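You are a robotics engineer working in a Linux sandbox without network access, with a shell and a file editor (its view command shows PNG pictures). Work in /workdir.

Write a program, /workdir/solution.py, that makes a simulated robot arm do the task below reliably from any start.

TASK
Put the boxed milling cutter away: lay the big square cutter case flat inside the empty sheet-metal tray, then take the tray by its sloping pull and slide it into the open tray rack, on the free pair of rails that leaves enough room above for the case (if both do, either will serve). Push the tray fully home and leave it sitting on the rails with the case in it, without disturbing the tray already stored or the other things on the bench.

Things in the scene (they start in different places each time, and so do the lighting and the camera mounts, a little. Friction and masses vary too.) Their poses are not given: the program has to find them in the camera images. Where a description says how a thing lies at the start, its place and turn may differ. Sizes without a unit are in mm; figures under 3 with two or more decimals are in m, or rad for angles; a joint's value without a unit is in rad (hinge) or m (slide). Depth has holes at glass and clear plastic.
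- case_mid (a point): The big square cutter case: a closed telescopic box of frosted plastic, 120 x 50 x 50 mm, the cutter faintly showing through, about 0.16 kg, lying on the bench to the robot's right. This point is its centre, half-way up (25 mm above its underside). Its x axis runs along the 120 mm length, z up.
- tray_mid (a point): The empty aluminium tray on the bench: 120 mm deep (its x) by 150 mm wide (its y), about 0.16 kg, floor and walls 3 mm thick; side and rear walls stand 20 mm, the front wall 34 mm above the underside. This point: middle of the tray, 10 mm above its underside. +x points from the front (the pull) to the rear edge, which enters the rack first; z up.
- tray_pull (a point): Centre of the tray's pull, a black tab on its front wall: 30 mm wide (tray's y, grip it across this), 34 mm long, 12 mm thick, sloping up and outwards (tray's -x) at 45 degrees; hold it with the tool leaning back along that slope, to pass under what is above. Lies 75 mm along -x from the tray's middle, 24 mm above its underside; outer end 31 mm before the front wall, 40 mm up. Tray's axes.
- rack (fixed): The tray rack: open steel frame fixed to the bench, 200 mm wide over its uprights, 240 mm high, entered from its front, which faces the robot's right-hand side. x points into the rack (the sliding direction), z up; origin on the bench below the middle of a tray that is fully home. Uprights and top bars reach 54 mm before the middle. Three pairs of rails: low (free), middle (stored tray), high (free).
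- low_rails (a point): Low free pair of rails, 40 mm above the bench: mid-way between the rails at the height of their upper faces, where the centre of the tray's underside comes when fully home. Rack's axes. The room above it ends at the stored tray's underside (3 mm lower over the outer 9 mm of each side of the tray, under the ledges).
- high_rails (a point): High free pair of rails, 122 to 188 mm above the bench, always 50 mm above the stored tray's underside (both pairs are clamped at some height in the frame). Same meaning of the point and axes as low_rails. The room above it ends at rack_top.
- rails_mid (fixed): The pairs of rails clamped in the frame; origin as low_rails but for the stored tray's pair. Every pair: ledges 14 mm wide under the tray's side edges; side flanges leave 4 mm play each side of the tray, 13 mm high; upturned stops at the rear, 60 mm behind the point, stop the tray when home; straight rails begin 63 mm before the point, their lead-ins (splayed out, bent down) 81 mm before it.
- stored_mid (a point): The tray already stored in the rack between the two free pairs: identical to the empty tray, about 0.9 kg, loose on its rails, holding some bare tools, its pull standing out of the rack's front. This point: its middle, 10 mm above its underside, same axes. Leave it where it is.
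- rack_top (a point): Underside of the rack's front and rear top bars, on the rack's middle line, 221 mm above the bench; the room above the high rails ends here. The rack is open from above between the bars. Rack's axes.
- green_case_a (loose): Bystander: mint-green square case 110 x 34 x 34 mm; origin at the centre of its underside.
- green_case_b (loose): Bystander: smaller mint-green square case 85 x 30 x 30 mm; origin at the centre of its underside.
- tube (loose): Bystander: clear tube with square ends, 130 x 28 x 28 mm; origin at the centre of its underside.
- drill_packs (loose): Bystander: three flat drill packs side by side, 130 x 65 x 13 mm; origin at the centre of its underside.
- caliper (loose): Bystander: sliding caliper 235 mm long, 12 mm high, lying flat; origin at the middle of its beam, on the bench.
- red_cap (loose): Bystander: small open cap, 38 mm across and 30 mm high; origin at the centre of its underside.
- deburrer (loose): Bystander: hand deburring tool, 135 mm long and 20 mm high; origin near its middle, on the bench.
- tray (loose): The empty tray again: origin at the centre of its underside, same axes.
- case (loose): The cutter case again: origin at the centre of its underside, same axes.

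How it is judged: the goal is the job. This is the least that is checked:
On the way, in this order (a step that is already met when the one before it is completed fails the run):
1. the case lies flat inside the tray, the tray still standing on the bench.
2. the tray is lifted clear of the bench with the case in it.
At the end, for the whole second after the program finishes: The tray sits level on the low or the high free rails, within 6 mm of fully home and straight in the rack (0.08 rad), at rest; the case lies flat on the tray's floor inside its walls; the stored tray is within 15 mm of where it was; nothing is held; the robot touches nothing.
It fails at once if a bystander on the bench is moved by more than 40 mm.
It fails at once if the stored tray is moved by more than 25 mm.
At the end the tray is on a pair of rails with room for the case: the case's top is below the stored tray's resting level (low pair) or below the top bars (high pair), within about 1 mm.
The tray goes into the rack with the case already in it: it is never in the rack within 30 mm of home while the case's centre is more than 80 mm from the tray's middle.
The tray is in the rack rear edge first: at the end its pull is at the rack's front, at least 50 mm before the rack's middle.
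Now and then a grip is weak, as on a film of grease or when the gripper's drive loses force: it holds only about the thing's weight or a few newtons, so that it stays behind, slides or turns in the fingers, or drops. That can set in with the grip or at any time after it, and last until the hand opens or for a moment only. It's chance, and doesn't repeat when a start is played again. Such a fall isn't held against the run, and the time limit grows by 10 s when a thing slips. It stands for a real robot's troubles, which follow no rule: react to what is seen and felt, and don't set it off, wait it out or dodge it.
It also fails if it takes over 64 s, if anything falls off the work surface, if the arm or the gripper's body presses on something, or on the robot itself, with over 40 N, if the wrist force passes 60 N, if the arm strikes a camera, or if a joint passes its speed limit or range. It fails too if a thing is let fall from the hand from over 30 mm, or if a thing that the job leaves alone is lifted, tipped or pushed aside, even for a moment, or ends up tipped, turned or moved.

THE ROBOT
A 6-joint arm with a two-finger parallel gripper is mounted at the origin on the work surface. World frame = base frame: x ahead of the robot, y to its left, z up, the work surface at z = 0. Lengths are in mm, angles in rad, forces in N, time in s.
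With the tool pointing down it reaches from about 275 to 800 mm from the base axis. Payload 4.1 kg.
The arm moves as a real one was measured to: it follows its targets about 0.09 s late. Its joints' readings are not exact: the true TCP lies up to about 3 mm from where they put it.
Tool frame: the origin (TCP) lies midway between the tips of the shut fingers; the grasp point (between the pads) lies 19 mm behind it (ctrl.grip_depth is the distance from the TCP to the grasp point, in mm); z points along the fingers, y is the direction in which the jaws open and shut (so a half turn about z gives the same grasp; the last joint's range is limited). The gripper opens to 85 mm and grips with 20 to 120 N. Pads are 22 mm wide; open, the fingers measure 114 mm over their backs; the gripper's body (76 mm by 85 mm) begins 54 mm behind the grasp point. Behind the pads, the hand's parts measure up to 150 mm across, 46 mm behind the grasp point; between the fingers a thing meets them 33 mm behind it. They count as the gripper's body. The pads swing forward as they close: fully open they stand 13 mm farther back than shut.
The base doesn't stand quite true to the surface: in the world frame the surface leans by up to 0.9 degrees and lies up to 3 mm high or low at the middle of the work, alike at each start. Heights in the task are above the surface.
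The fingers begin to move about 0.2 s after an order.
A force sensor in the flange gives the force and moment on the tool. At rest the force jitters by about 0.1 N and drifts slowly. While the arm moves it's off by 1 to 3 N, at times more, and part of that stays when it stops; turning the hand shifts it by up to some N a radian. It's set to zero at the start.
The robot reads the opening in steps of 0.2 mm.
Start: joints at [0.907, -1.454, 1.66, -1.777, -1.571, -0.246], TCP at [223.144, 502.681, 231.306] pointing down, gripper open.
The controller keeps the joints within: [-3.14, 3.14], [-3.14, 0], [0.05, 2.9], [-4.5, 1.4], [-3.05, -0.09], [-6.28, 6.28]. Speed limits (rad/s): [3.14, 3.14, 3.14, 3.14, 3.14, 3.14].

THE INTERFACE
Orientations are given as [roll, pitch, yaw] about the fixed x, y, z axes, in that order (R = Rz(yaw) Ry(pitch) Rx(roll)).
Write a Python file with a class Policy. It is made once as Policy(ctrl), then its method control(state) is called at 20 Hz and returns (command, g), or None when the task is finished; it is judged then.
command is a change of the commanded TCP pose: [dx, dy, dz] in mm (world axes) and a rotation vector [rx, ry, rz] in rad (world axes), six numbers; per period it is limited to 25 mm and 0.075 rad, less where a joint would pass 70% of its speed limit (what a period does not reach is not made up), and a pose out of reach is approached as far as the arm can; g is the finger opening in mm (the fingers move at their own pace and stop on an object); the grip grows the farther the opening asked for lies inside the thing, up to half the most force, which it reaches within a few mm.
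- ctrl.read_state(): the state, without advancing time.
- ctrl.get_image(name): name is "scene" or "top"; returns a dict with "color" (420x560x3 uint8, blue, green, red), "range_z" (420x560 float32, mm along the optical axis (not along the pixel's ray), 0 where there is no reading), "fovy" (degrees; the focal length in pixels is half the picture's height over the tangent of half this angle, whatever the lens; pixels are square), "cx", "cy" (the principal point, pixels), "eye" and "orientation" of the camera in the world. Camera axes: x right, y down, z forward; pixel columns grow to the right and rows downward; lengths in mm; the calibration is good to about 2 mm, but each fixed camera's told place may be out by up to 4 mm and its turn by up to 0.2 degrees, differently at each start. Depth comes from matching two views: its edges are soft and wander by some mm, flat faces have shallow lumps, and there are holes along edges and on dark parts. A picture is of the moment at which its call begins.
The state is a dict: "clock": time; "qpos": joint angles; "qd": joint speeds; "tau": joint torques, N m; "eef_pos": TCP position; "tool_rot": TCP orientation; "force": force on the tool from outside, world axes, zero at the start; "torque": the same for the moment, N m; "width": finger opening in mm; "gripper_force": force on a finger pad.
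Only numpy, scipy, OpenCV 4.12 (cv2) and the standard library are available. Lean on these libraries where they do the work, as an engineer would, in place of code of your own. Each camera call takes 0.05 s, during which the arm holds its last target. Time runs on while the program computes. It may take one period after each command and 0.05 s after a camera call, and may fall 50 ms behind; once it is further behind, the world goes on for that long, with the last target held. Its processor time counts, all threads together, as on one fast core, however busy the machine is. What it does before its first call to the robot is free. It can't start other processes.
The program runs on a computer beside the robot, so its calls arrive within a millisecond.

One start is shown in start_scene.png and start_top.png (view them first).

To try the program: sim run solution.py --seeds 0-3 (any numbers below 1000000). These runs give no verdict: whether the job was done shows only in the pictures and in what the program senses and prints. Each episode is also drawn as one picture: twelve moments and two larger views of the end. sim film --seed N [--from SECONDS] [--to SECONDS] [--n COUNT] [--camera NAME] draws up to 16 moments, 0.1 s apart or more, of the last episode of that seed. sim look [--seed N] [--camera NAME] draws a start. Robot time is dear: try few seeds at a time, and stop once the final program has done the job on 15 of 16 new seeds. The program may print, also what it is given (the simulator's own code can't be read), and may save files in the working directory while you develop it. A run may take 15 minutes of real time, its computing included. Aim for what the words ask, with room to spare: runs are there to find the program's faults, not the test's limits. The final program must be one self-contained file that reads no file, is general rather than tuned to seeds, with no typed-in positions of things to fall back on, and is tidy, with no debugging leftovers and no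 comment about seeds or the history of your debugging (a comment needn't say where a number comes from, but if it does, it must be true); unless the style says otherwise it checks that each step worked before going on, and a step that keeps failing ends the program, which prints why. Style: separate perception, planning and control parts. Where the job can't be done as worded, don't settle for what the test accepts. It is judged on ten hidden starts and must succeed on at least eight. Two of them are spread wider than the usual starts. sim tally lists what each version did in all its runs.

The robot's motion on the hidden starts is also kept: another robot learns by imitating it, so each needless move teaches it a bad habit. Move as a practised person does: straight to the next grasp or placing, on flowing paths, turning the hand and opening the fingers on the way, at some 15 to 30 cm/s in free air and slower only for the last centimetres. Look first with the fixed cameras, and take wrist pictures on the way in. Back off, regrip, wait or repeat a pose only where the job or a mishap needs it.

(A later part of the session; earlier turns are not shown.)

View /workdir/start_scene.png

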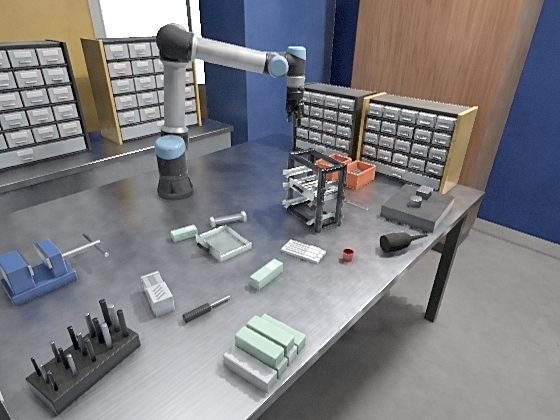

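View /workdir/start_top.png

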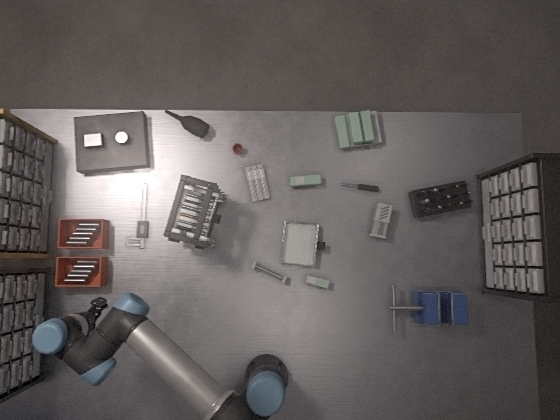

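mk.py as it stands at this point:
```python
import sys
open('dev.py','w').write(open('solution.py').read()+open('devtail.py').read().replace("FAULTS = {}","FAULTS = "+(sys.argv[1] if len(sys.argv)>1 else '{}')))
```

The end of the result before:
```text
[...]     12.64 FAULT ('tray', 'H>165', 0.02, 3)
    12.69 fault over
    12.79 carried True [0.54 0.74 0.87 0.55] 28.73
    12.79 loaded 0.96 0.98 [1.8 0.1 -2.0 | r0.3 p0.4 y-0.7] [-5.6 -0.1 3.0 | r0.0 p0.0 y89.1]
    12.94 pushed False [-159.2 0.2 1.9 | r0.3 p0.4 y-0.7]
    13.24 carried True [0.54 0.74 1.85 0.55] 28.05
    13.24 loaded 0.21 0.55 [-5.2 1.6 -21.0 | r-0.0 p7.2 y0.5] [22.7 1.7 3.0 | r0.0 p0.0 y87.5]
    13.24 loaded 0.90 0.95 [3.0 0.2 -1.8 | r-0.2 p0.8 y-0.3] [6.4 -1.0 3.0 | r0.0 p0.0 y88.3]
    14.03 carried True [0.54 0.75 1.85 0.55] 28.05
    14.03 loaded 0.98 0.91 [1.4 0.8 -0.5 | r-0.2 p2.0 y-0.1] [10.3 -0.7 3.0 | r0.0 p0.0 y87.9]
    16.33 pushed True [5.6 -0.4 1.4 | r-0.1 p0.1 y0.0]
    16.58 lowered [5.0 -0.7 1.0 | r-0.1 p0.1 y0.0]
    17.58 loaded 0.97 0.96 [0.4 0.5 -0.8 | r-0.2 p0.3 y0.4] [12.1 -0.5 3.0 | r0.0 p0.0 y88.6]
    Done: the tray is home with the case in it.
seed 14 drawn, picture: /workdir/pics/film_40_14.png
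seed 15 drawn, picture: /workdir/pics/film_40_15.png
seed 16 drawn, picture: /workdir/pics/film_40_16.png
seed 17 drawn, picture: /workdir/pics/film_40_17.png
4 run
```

```bash
cd /workdir; python3 mk.py "{98.4:('tray','H>140',99,1.1), 83.9:('tray','x>-215 and H>100',99,1.1), 103.2:('case','norm(s.arm.pose[:2,3]-s.seen.tray[:2,3])<175',0.3,6), 78.0:('tray','x>-231 and H>140',0.05,4)}"; sim run dev.py --seeds 3-6
```

View /workdir/pics/film_40_14.png

```text
seed 3: ran (23.72 s, 0.47 s of it while the program computed)
  peaks (forces smoothed over 0.04 s; joint_speed as a share of its limit): {'wrist_N': 27.99, 'joint_speed': 0.29}
  printed:
    0.00 search 0.98 0.99 [590.8 -68.1 0.0 | r0.0 p0.0 y101.5] [403.1 -397.7 -0.4 | r-1.4 p1.6 y163.8]
    0.00 start 103.23 [454.6 286.5 0.0 | r0.0 p0.0 y75.3] [590.8 -68.1 0.0 | r0.0 p0.0 y101.5] [403.1 -397.7 0.0 | r0.0 p0.0 y163.8] 153.23
    0.00 to case [0.0 0.0 20.0 | r-180.0 p0.0 y-180.0] [-6.0 0.0 4.0 | r0.0 p0.0 y90.0]
    6.56 FAULT ('case', 'norm(s.arm.pose[:2,3]-s.seen.tray[:2,3])<175', 0.3, 6)
    6.91 fault over
    7.06 held [29.3 -26.1 -38.6 | r1.4 p-1.9 y2.3] 0.24
    7.21 laid False 62.37 [-6.4 6.9 -62.7 | r0.0 p-0.0 y0.7]
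    7.21 mishap
    Mishap: the case slipped from the fingers
    7.66 confirm 0.03 0.91 [591.0 -68.2 0.0 | r0.0 p0.0 y101.9] [-279.6 257.7 -49.7 | r-1.6 p-7.1 y62.2]
    9.26 search 0.97 0.97 [591.3 -68.5 0.0 | r0.0 p0.0 y101.7] [562.0 -71.4 11.7 | r-3.1 p6.0 y30.1]
    9.26 to case [-0.0 0.0 35.0 | r180.0 p0.0 y0.0] [-6.0 0.0 4.0 | r0.0 p0.0 y-90.0]
    12.38 held [-1.0 3.0 0.1 | r3.4 p1.3 y-0.1] 0.96
    13.53 laid False 6.85 [0.1 0.1 -1.2 | r-0.0 p0.0 y0.0]
    13.62 confirm 0.97 0.97 [591.3 -68.1 0.0 | r0.0 p0.0 y101.7] [-4.1 -0.6 6.1 | r2.0 p0.4 y-89.4]
    13.82 to pull [-71.3 0.0 20.5 | r-180.0 p45.0 y-180.0]
    16.38 confirm 0.94 0.93 [591.6 -68.0 0.0 | r0.0 p0.0 y101.6] [-2.3 -0.8 1.7 | r6.3 p-3.5 y-88.5]
    18.88 carried True [0.77 0.89 1.01 0.63] 28.56
    18.88 loaded 0.97 0.97 [-0.8 0.0 -2.3 | r-0.1 p-0.1 y-0.5] [-4.2 -0.0 3.0 | r0.0 p0.0 y-89.2]
    20.98 pushed True [1.0 -0.0 0.6 | r0.0 p0.2 y-0.0]
    21.38 lowered [-1.2 0.2 -1.3 | r0.0 p0.1 y-0.0]
    22.32 loaded 0.95 0.96 [-1.8 0.0 -1.0 | r-0.0 p0.6 y0.5] [-4.7 0.1 3.0 | r0.0 p0.0 y-88.5]
    Done: the tray is home with the case in it.
seed 4: ran (17.93 s, 0.33 s of it while the program computed)
  peaks (forces smoothed over 0.04 s; joint_speed as a share of its limit): {'wrist_N': 25.58, 'joint_speed': 0.27}
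  printed:
    0.00 search 0.96 0.93 [634.3 -89.6 0.0 | r0.0 p0.0 y60.6] [435.7 -400.0 -0.5 | r-1.5 p2.0 y165.9]
    0.00 start 124.96 [534.1 295.6 0.0 | r0.0 p0.0 y62.0] [634.3 -89.6 0.0 | r0.0 p0.0 y60.6] [435.7 -400.0 0.0 | r0.0 p0.0 y165.9] 40.00
    0.00 to case [-0.0 0.0 20.0 | r-180.0 p0.0 y-180.0] [-6.0 -0.0 4.0 | r0.0 p0.0 y90.0]
    7.03 held [1.3 1.0 -1.0 | r1.3 p-2.6 y-0.6] 0.93
    7.93 laid True 4.25 [-0.2 0.0 -0.7 | r-0.0 p-0.0 y0.0]
    8.03 confirm 0.96 0.91 [635.3 -89.8 0.0 | r0.0 p0.0 y60.4] [-7.7 1.4 3.3 | r4.0 p1.2 y86.7]
    8.18 to pull [-71.3 0.0 20.5 | r-180.0 p45.0 y-180.0]
    10.83 confirm 0.97 0.91 [633.6 -90.0 0.0 | r0.0 p0.0 y60.9] [-7.8 0.9 2.7 | r1.4 p1.0 y89.4]
    13.23 carried True [0.8  0.89 0.94 0.63] 28.56
    13.23 loaded 0.97 0.96 [0.0 2.5 -1.4 | r0.1 p1.3 y-1.2] [-8.1 1.1 3.0 | r0.0 p0.0 y89.3]
    15.33 pushed True [1.1 -0.0 0.6 | r0.0 p0.1 y-0.0]
    15.58 lowered [-0.9 0.1 -0.2 | r0.1 p0.2 y-0.1]
    16.53 loaded 0.93 0.95 [-0.2 -2.4 1.3 | r-0.9 p-1.6 y-1.2] [-9.1 3.0 3.0 | r0.0 p0.0 y89.6]
    Done: the tray is home with the case in it.
seed 5: stopped at 26.75 s: the arm or the gripper's body pressed on something with over 40 N (26.75 s, 0.6 s of it while the program computed)
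  peaks (forces smoothed over 0.04 s; joint_speed as a share of its limit): {'wrist_N': 61.7, 'joint_speed': 0.41}
  printed:
    0.00 search 0.95 0.98 [526.9 -159.8 0.0 | r0.0 p0.0 y51.8] [429.3 -330.9 0.0 | r-0.9 p1.0 y157.6]
    0.00 start 98.28 [473.5 349.2 0.0 | r0.0 p0.0 y67.3] [526.9 -159.8 0.0 | r0.0 p0.0 y51.8] [429.3 -330.9 0.0 | r0.0 p0.0 y157.6] 148.28
    0.00 to case [0.0 0.0 20.0 | r-180.0 p0.0 y-180.0] [-6.0 0.0 4.0 | r0.0 p0.0 y90.0]
    6.27 held [-0.3 0.4 0.3 | r0.1 p-1.4 y0.3] 0.91
    7.22 laid True 1.23 [-0.2 0.0 -0.8 | r-0.0 p-0.0 y0.0]
    7.32 confirm 0.97 0.87 [526.9 -160.4 0.0 | r0.0 p0.0 y52.0] [-6.1 -0.2 2.8 | r0.5 p1.7 y89.1]
    7.52 to pull [-71.3 0.0 20.5 | r-180.0 p45.0 y-180.0]
    10.17 confirm 0.95 0.91 [526.2 -160.1 0.0 | r0.0 p0.0 y52.6] [-6.9 -0.6 2.9 | r1.5 p1.3 y89.2]
    12.22 FAULT ('tray', 'H>140', 99, 1.1)
    13.17 carried False [0.06 0.81 0.92 0.63] 29.75
    13.37 swung [374.4 116.4 89.7 | r-0.5 p77.0 y67.5]
    17.07 mishap
    Mishap: the tray did not stay level in the fingers with the case in it
    17.17 fault over
    18.17 search 0.98 0.95 [325.9 98.3 14.5 | r-11.6 p1.2 y62.1] [399.2 175.6 -1.5 | r6.8 p1.8 y158.1]
    18.17 to case [0.0 0.0 35.0 | r-180.0 p0.0 y-180.0] [-6.0 -0.0 4.0 | r0.0 p0.0 y90.0]
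    23.25 held [-1.6 -0.3 0.5 | r-0.1 p0.3 y-0.8] 0.96
    24.95 laid True 10.64 [0.1 0.1 -0.7 | r-0.0 p-0.0 y-0.0]
    25.05 confirm 0.94 0.91 [326.4 98.4 14.6 | r-11.6 p1.4 y63.3] [-2.8 -2.5 4.7 | r-5.4 p1.6 y89.9]
    25.25 to pull [-71.3 0.0 20.5 | r-180.0 p45.0 y-180.0]
seed 6: ran (23.48 s, 0.58 s of it while the program computed)
  peaks (forces smoothed over 0.04 s; joint_speed as a share of its limit): {'wrist_N': 20.7, 'joint_speed': 0.4}
  printed:
    0.00 search 0.94 0.99 [463.9 9.6 0.0 | r0.0 p0.0 y81.3] [522.6 -397.2 -1.3 | r-1.5 p-2.0 y12.3]
    0.00 start 77.94 [557.7 159.6 0.0 | r0.0 p0.0 y64.5] [463.9 9.6 0.0 | r0.0 p0.0 y81.3] [522.6 -397.2 0.0 | r0.0 p0.0 y12.3] 127.94
    0.00 to case [-0.0 0.0 20.0 | r180.0 p0.0 y0.0] [-6.0 -0.0 4.0 | r0.0 p0.0 y-90.0]
    7.20 held [-3.4 -1.0 0.4 | r-0.8 p3.4 y0.5] 0.91
    8.15 laid True 3.51 [-0.2 -0.0 -0.9 | r0.0 p-0.0 y-0.0]
    8.25 confirm 0.91 0.86 [463.8 9.6 0.0 | r0.0 p0.0 y81.8] [-9.2 -1.4 1.3 | r-7.4 p-4.6 y-94.6]
    8.45 to pull [-71.3 0.0 20.5 | r-180.0 p45.0 y-180.0]
    11.10 confirm 0.97 0.87 [464.0 9.6 0.0 | r0.0 p0.0 y81.6] [-10.0 -0.3 2.5 | r-2.1 p-2.3 y-89.5]
    12.60 carried True [0.7  0.88 1.01 0.63] 28.56
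    12.60 loaded 0.97 0.97 [0.1 0.1 -2.7 | r-0.5 p1.7 y-0.6] [-9.6 0.6 3.0 | r0.0 p0.0 y-89.3]
    12.85 FAULT ('tray', 'x>-231 and H>140', 0.05, 4)
    12.90 fault over
    13.20 pushed True [-132.2 -0.2 3.8 | r-0.0 p0.1 y0.0]
    14.00 carried False [0.7  0.9  1.01 0.63] 18.02
    14.00 mishap
    Mishap: the tray slipped from the fingers
    15.20 search 0.94 0.97 [449.1 23.5 0.0 | r0.0 p0.0 y50.3] [456.7 15.2 2.0 | r3.8 p1.3 y133.9]
    15.20 to pull [-72.5 0.0 20.5 | r-180.0 p35.0 y-180.0]
    17.18 confirm 0.95 0.88 [449.1 23.1 0.0 | r0.0 p0.0 y50.4] [0.0 -10.0 1.1 | r0.9 p1.7 y82.5]
    18.73 carried True [0.64 0.78 0.92 0.55] 28.56
    18.73 loaded 0.92 0.97 [0.2 0.8 -2.3 | r-0.4 p1.7 y-0.1] [-0.5 -9.8 3.0 | r0.0 p0.0 y81.8]
    20.83 pushed True [1.0 -0.2 1.0 | r-0.0 p0.1 y-0.0]
    21.13 lowered [-0.2 -0.1 0.4 | r-0.1 p0.1 y-0.0]
    22.08 loaded 0.95 0.96 [-1.4 1.1 -0.3 | r0.9 p1.0 y0.6] [-0.2 -9.9 3.0 | r0.0 p0.0 y82.7]
    Done: the tray is home with the case in it.
seed 3 drawn, picture: /workdir/pics/film_44_3.png
seed 4 drawn, picture: /workdir/pics/film_44_4.png
seed 5 drawn, picture: /workdir/pics/film_44_5.png
seed 6 drawn, picture: /workdir/pics/film_44_6.png
4 run
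```

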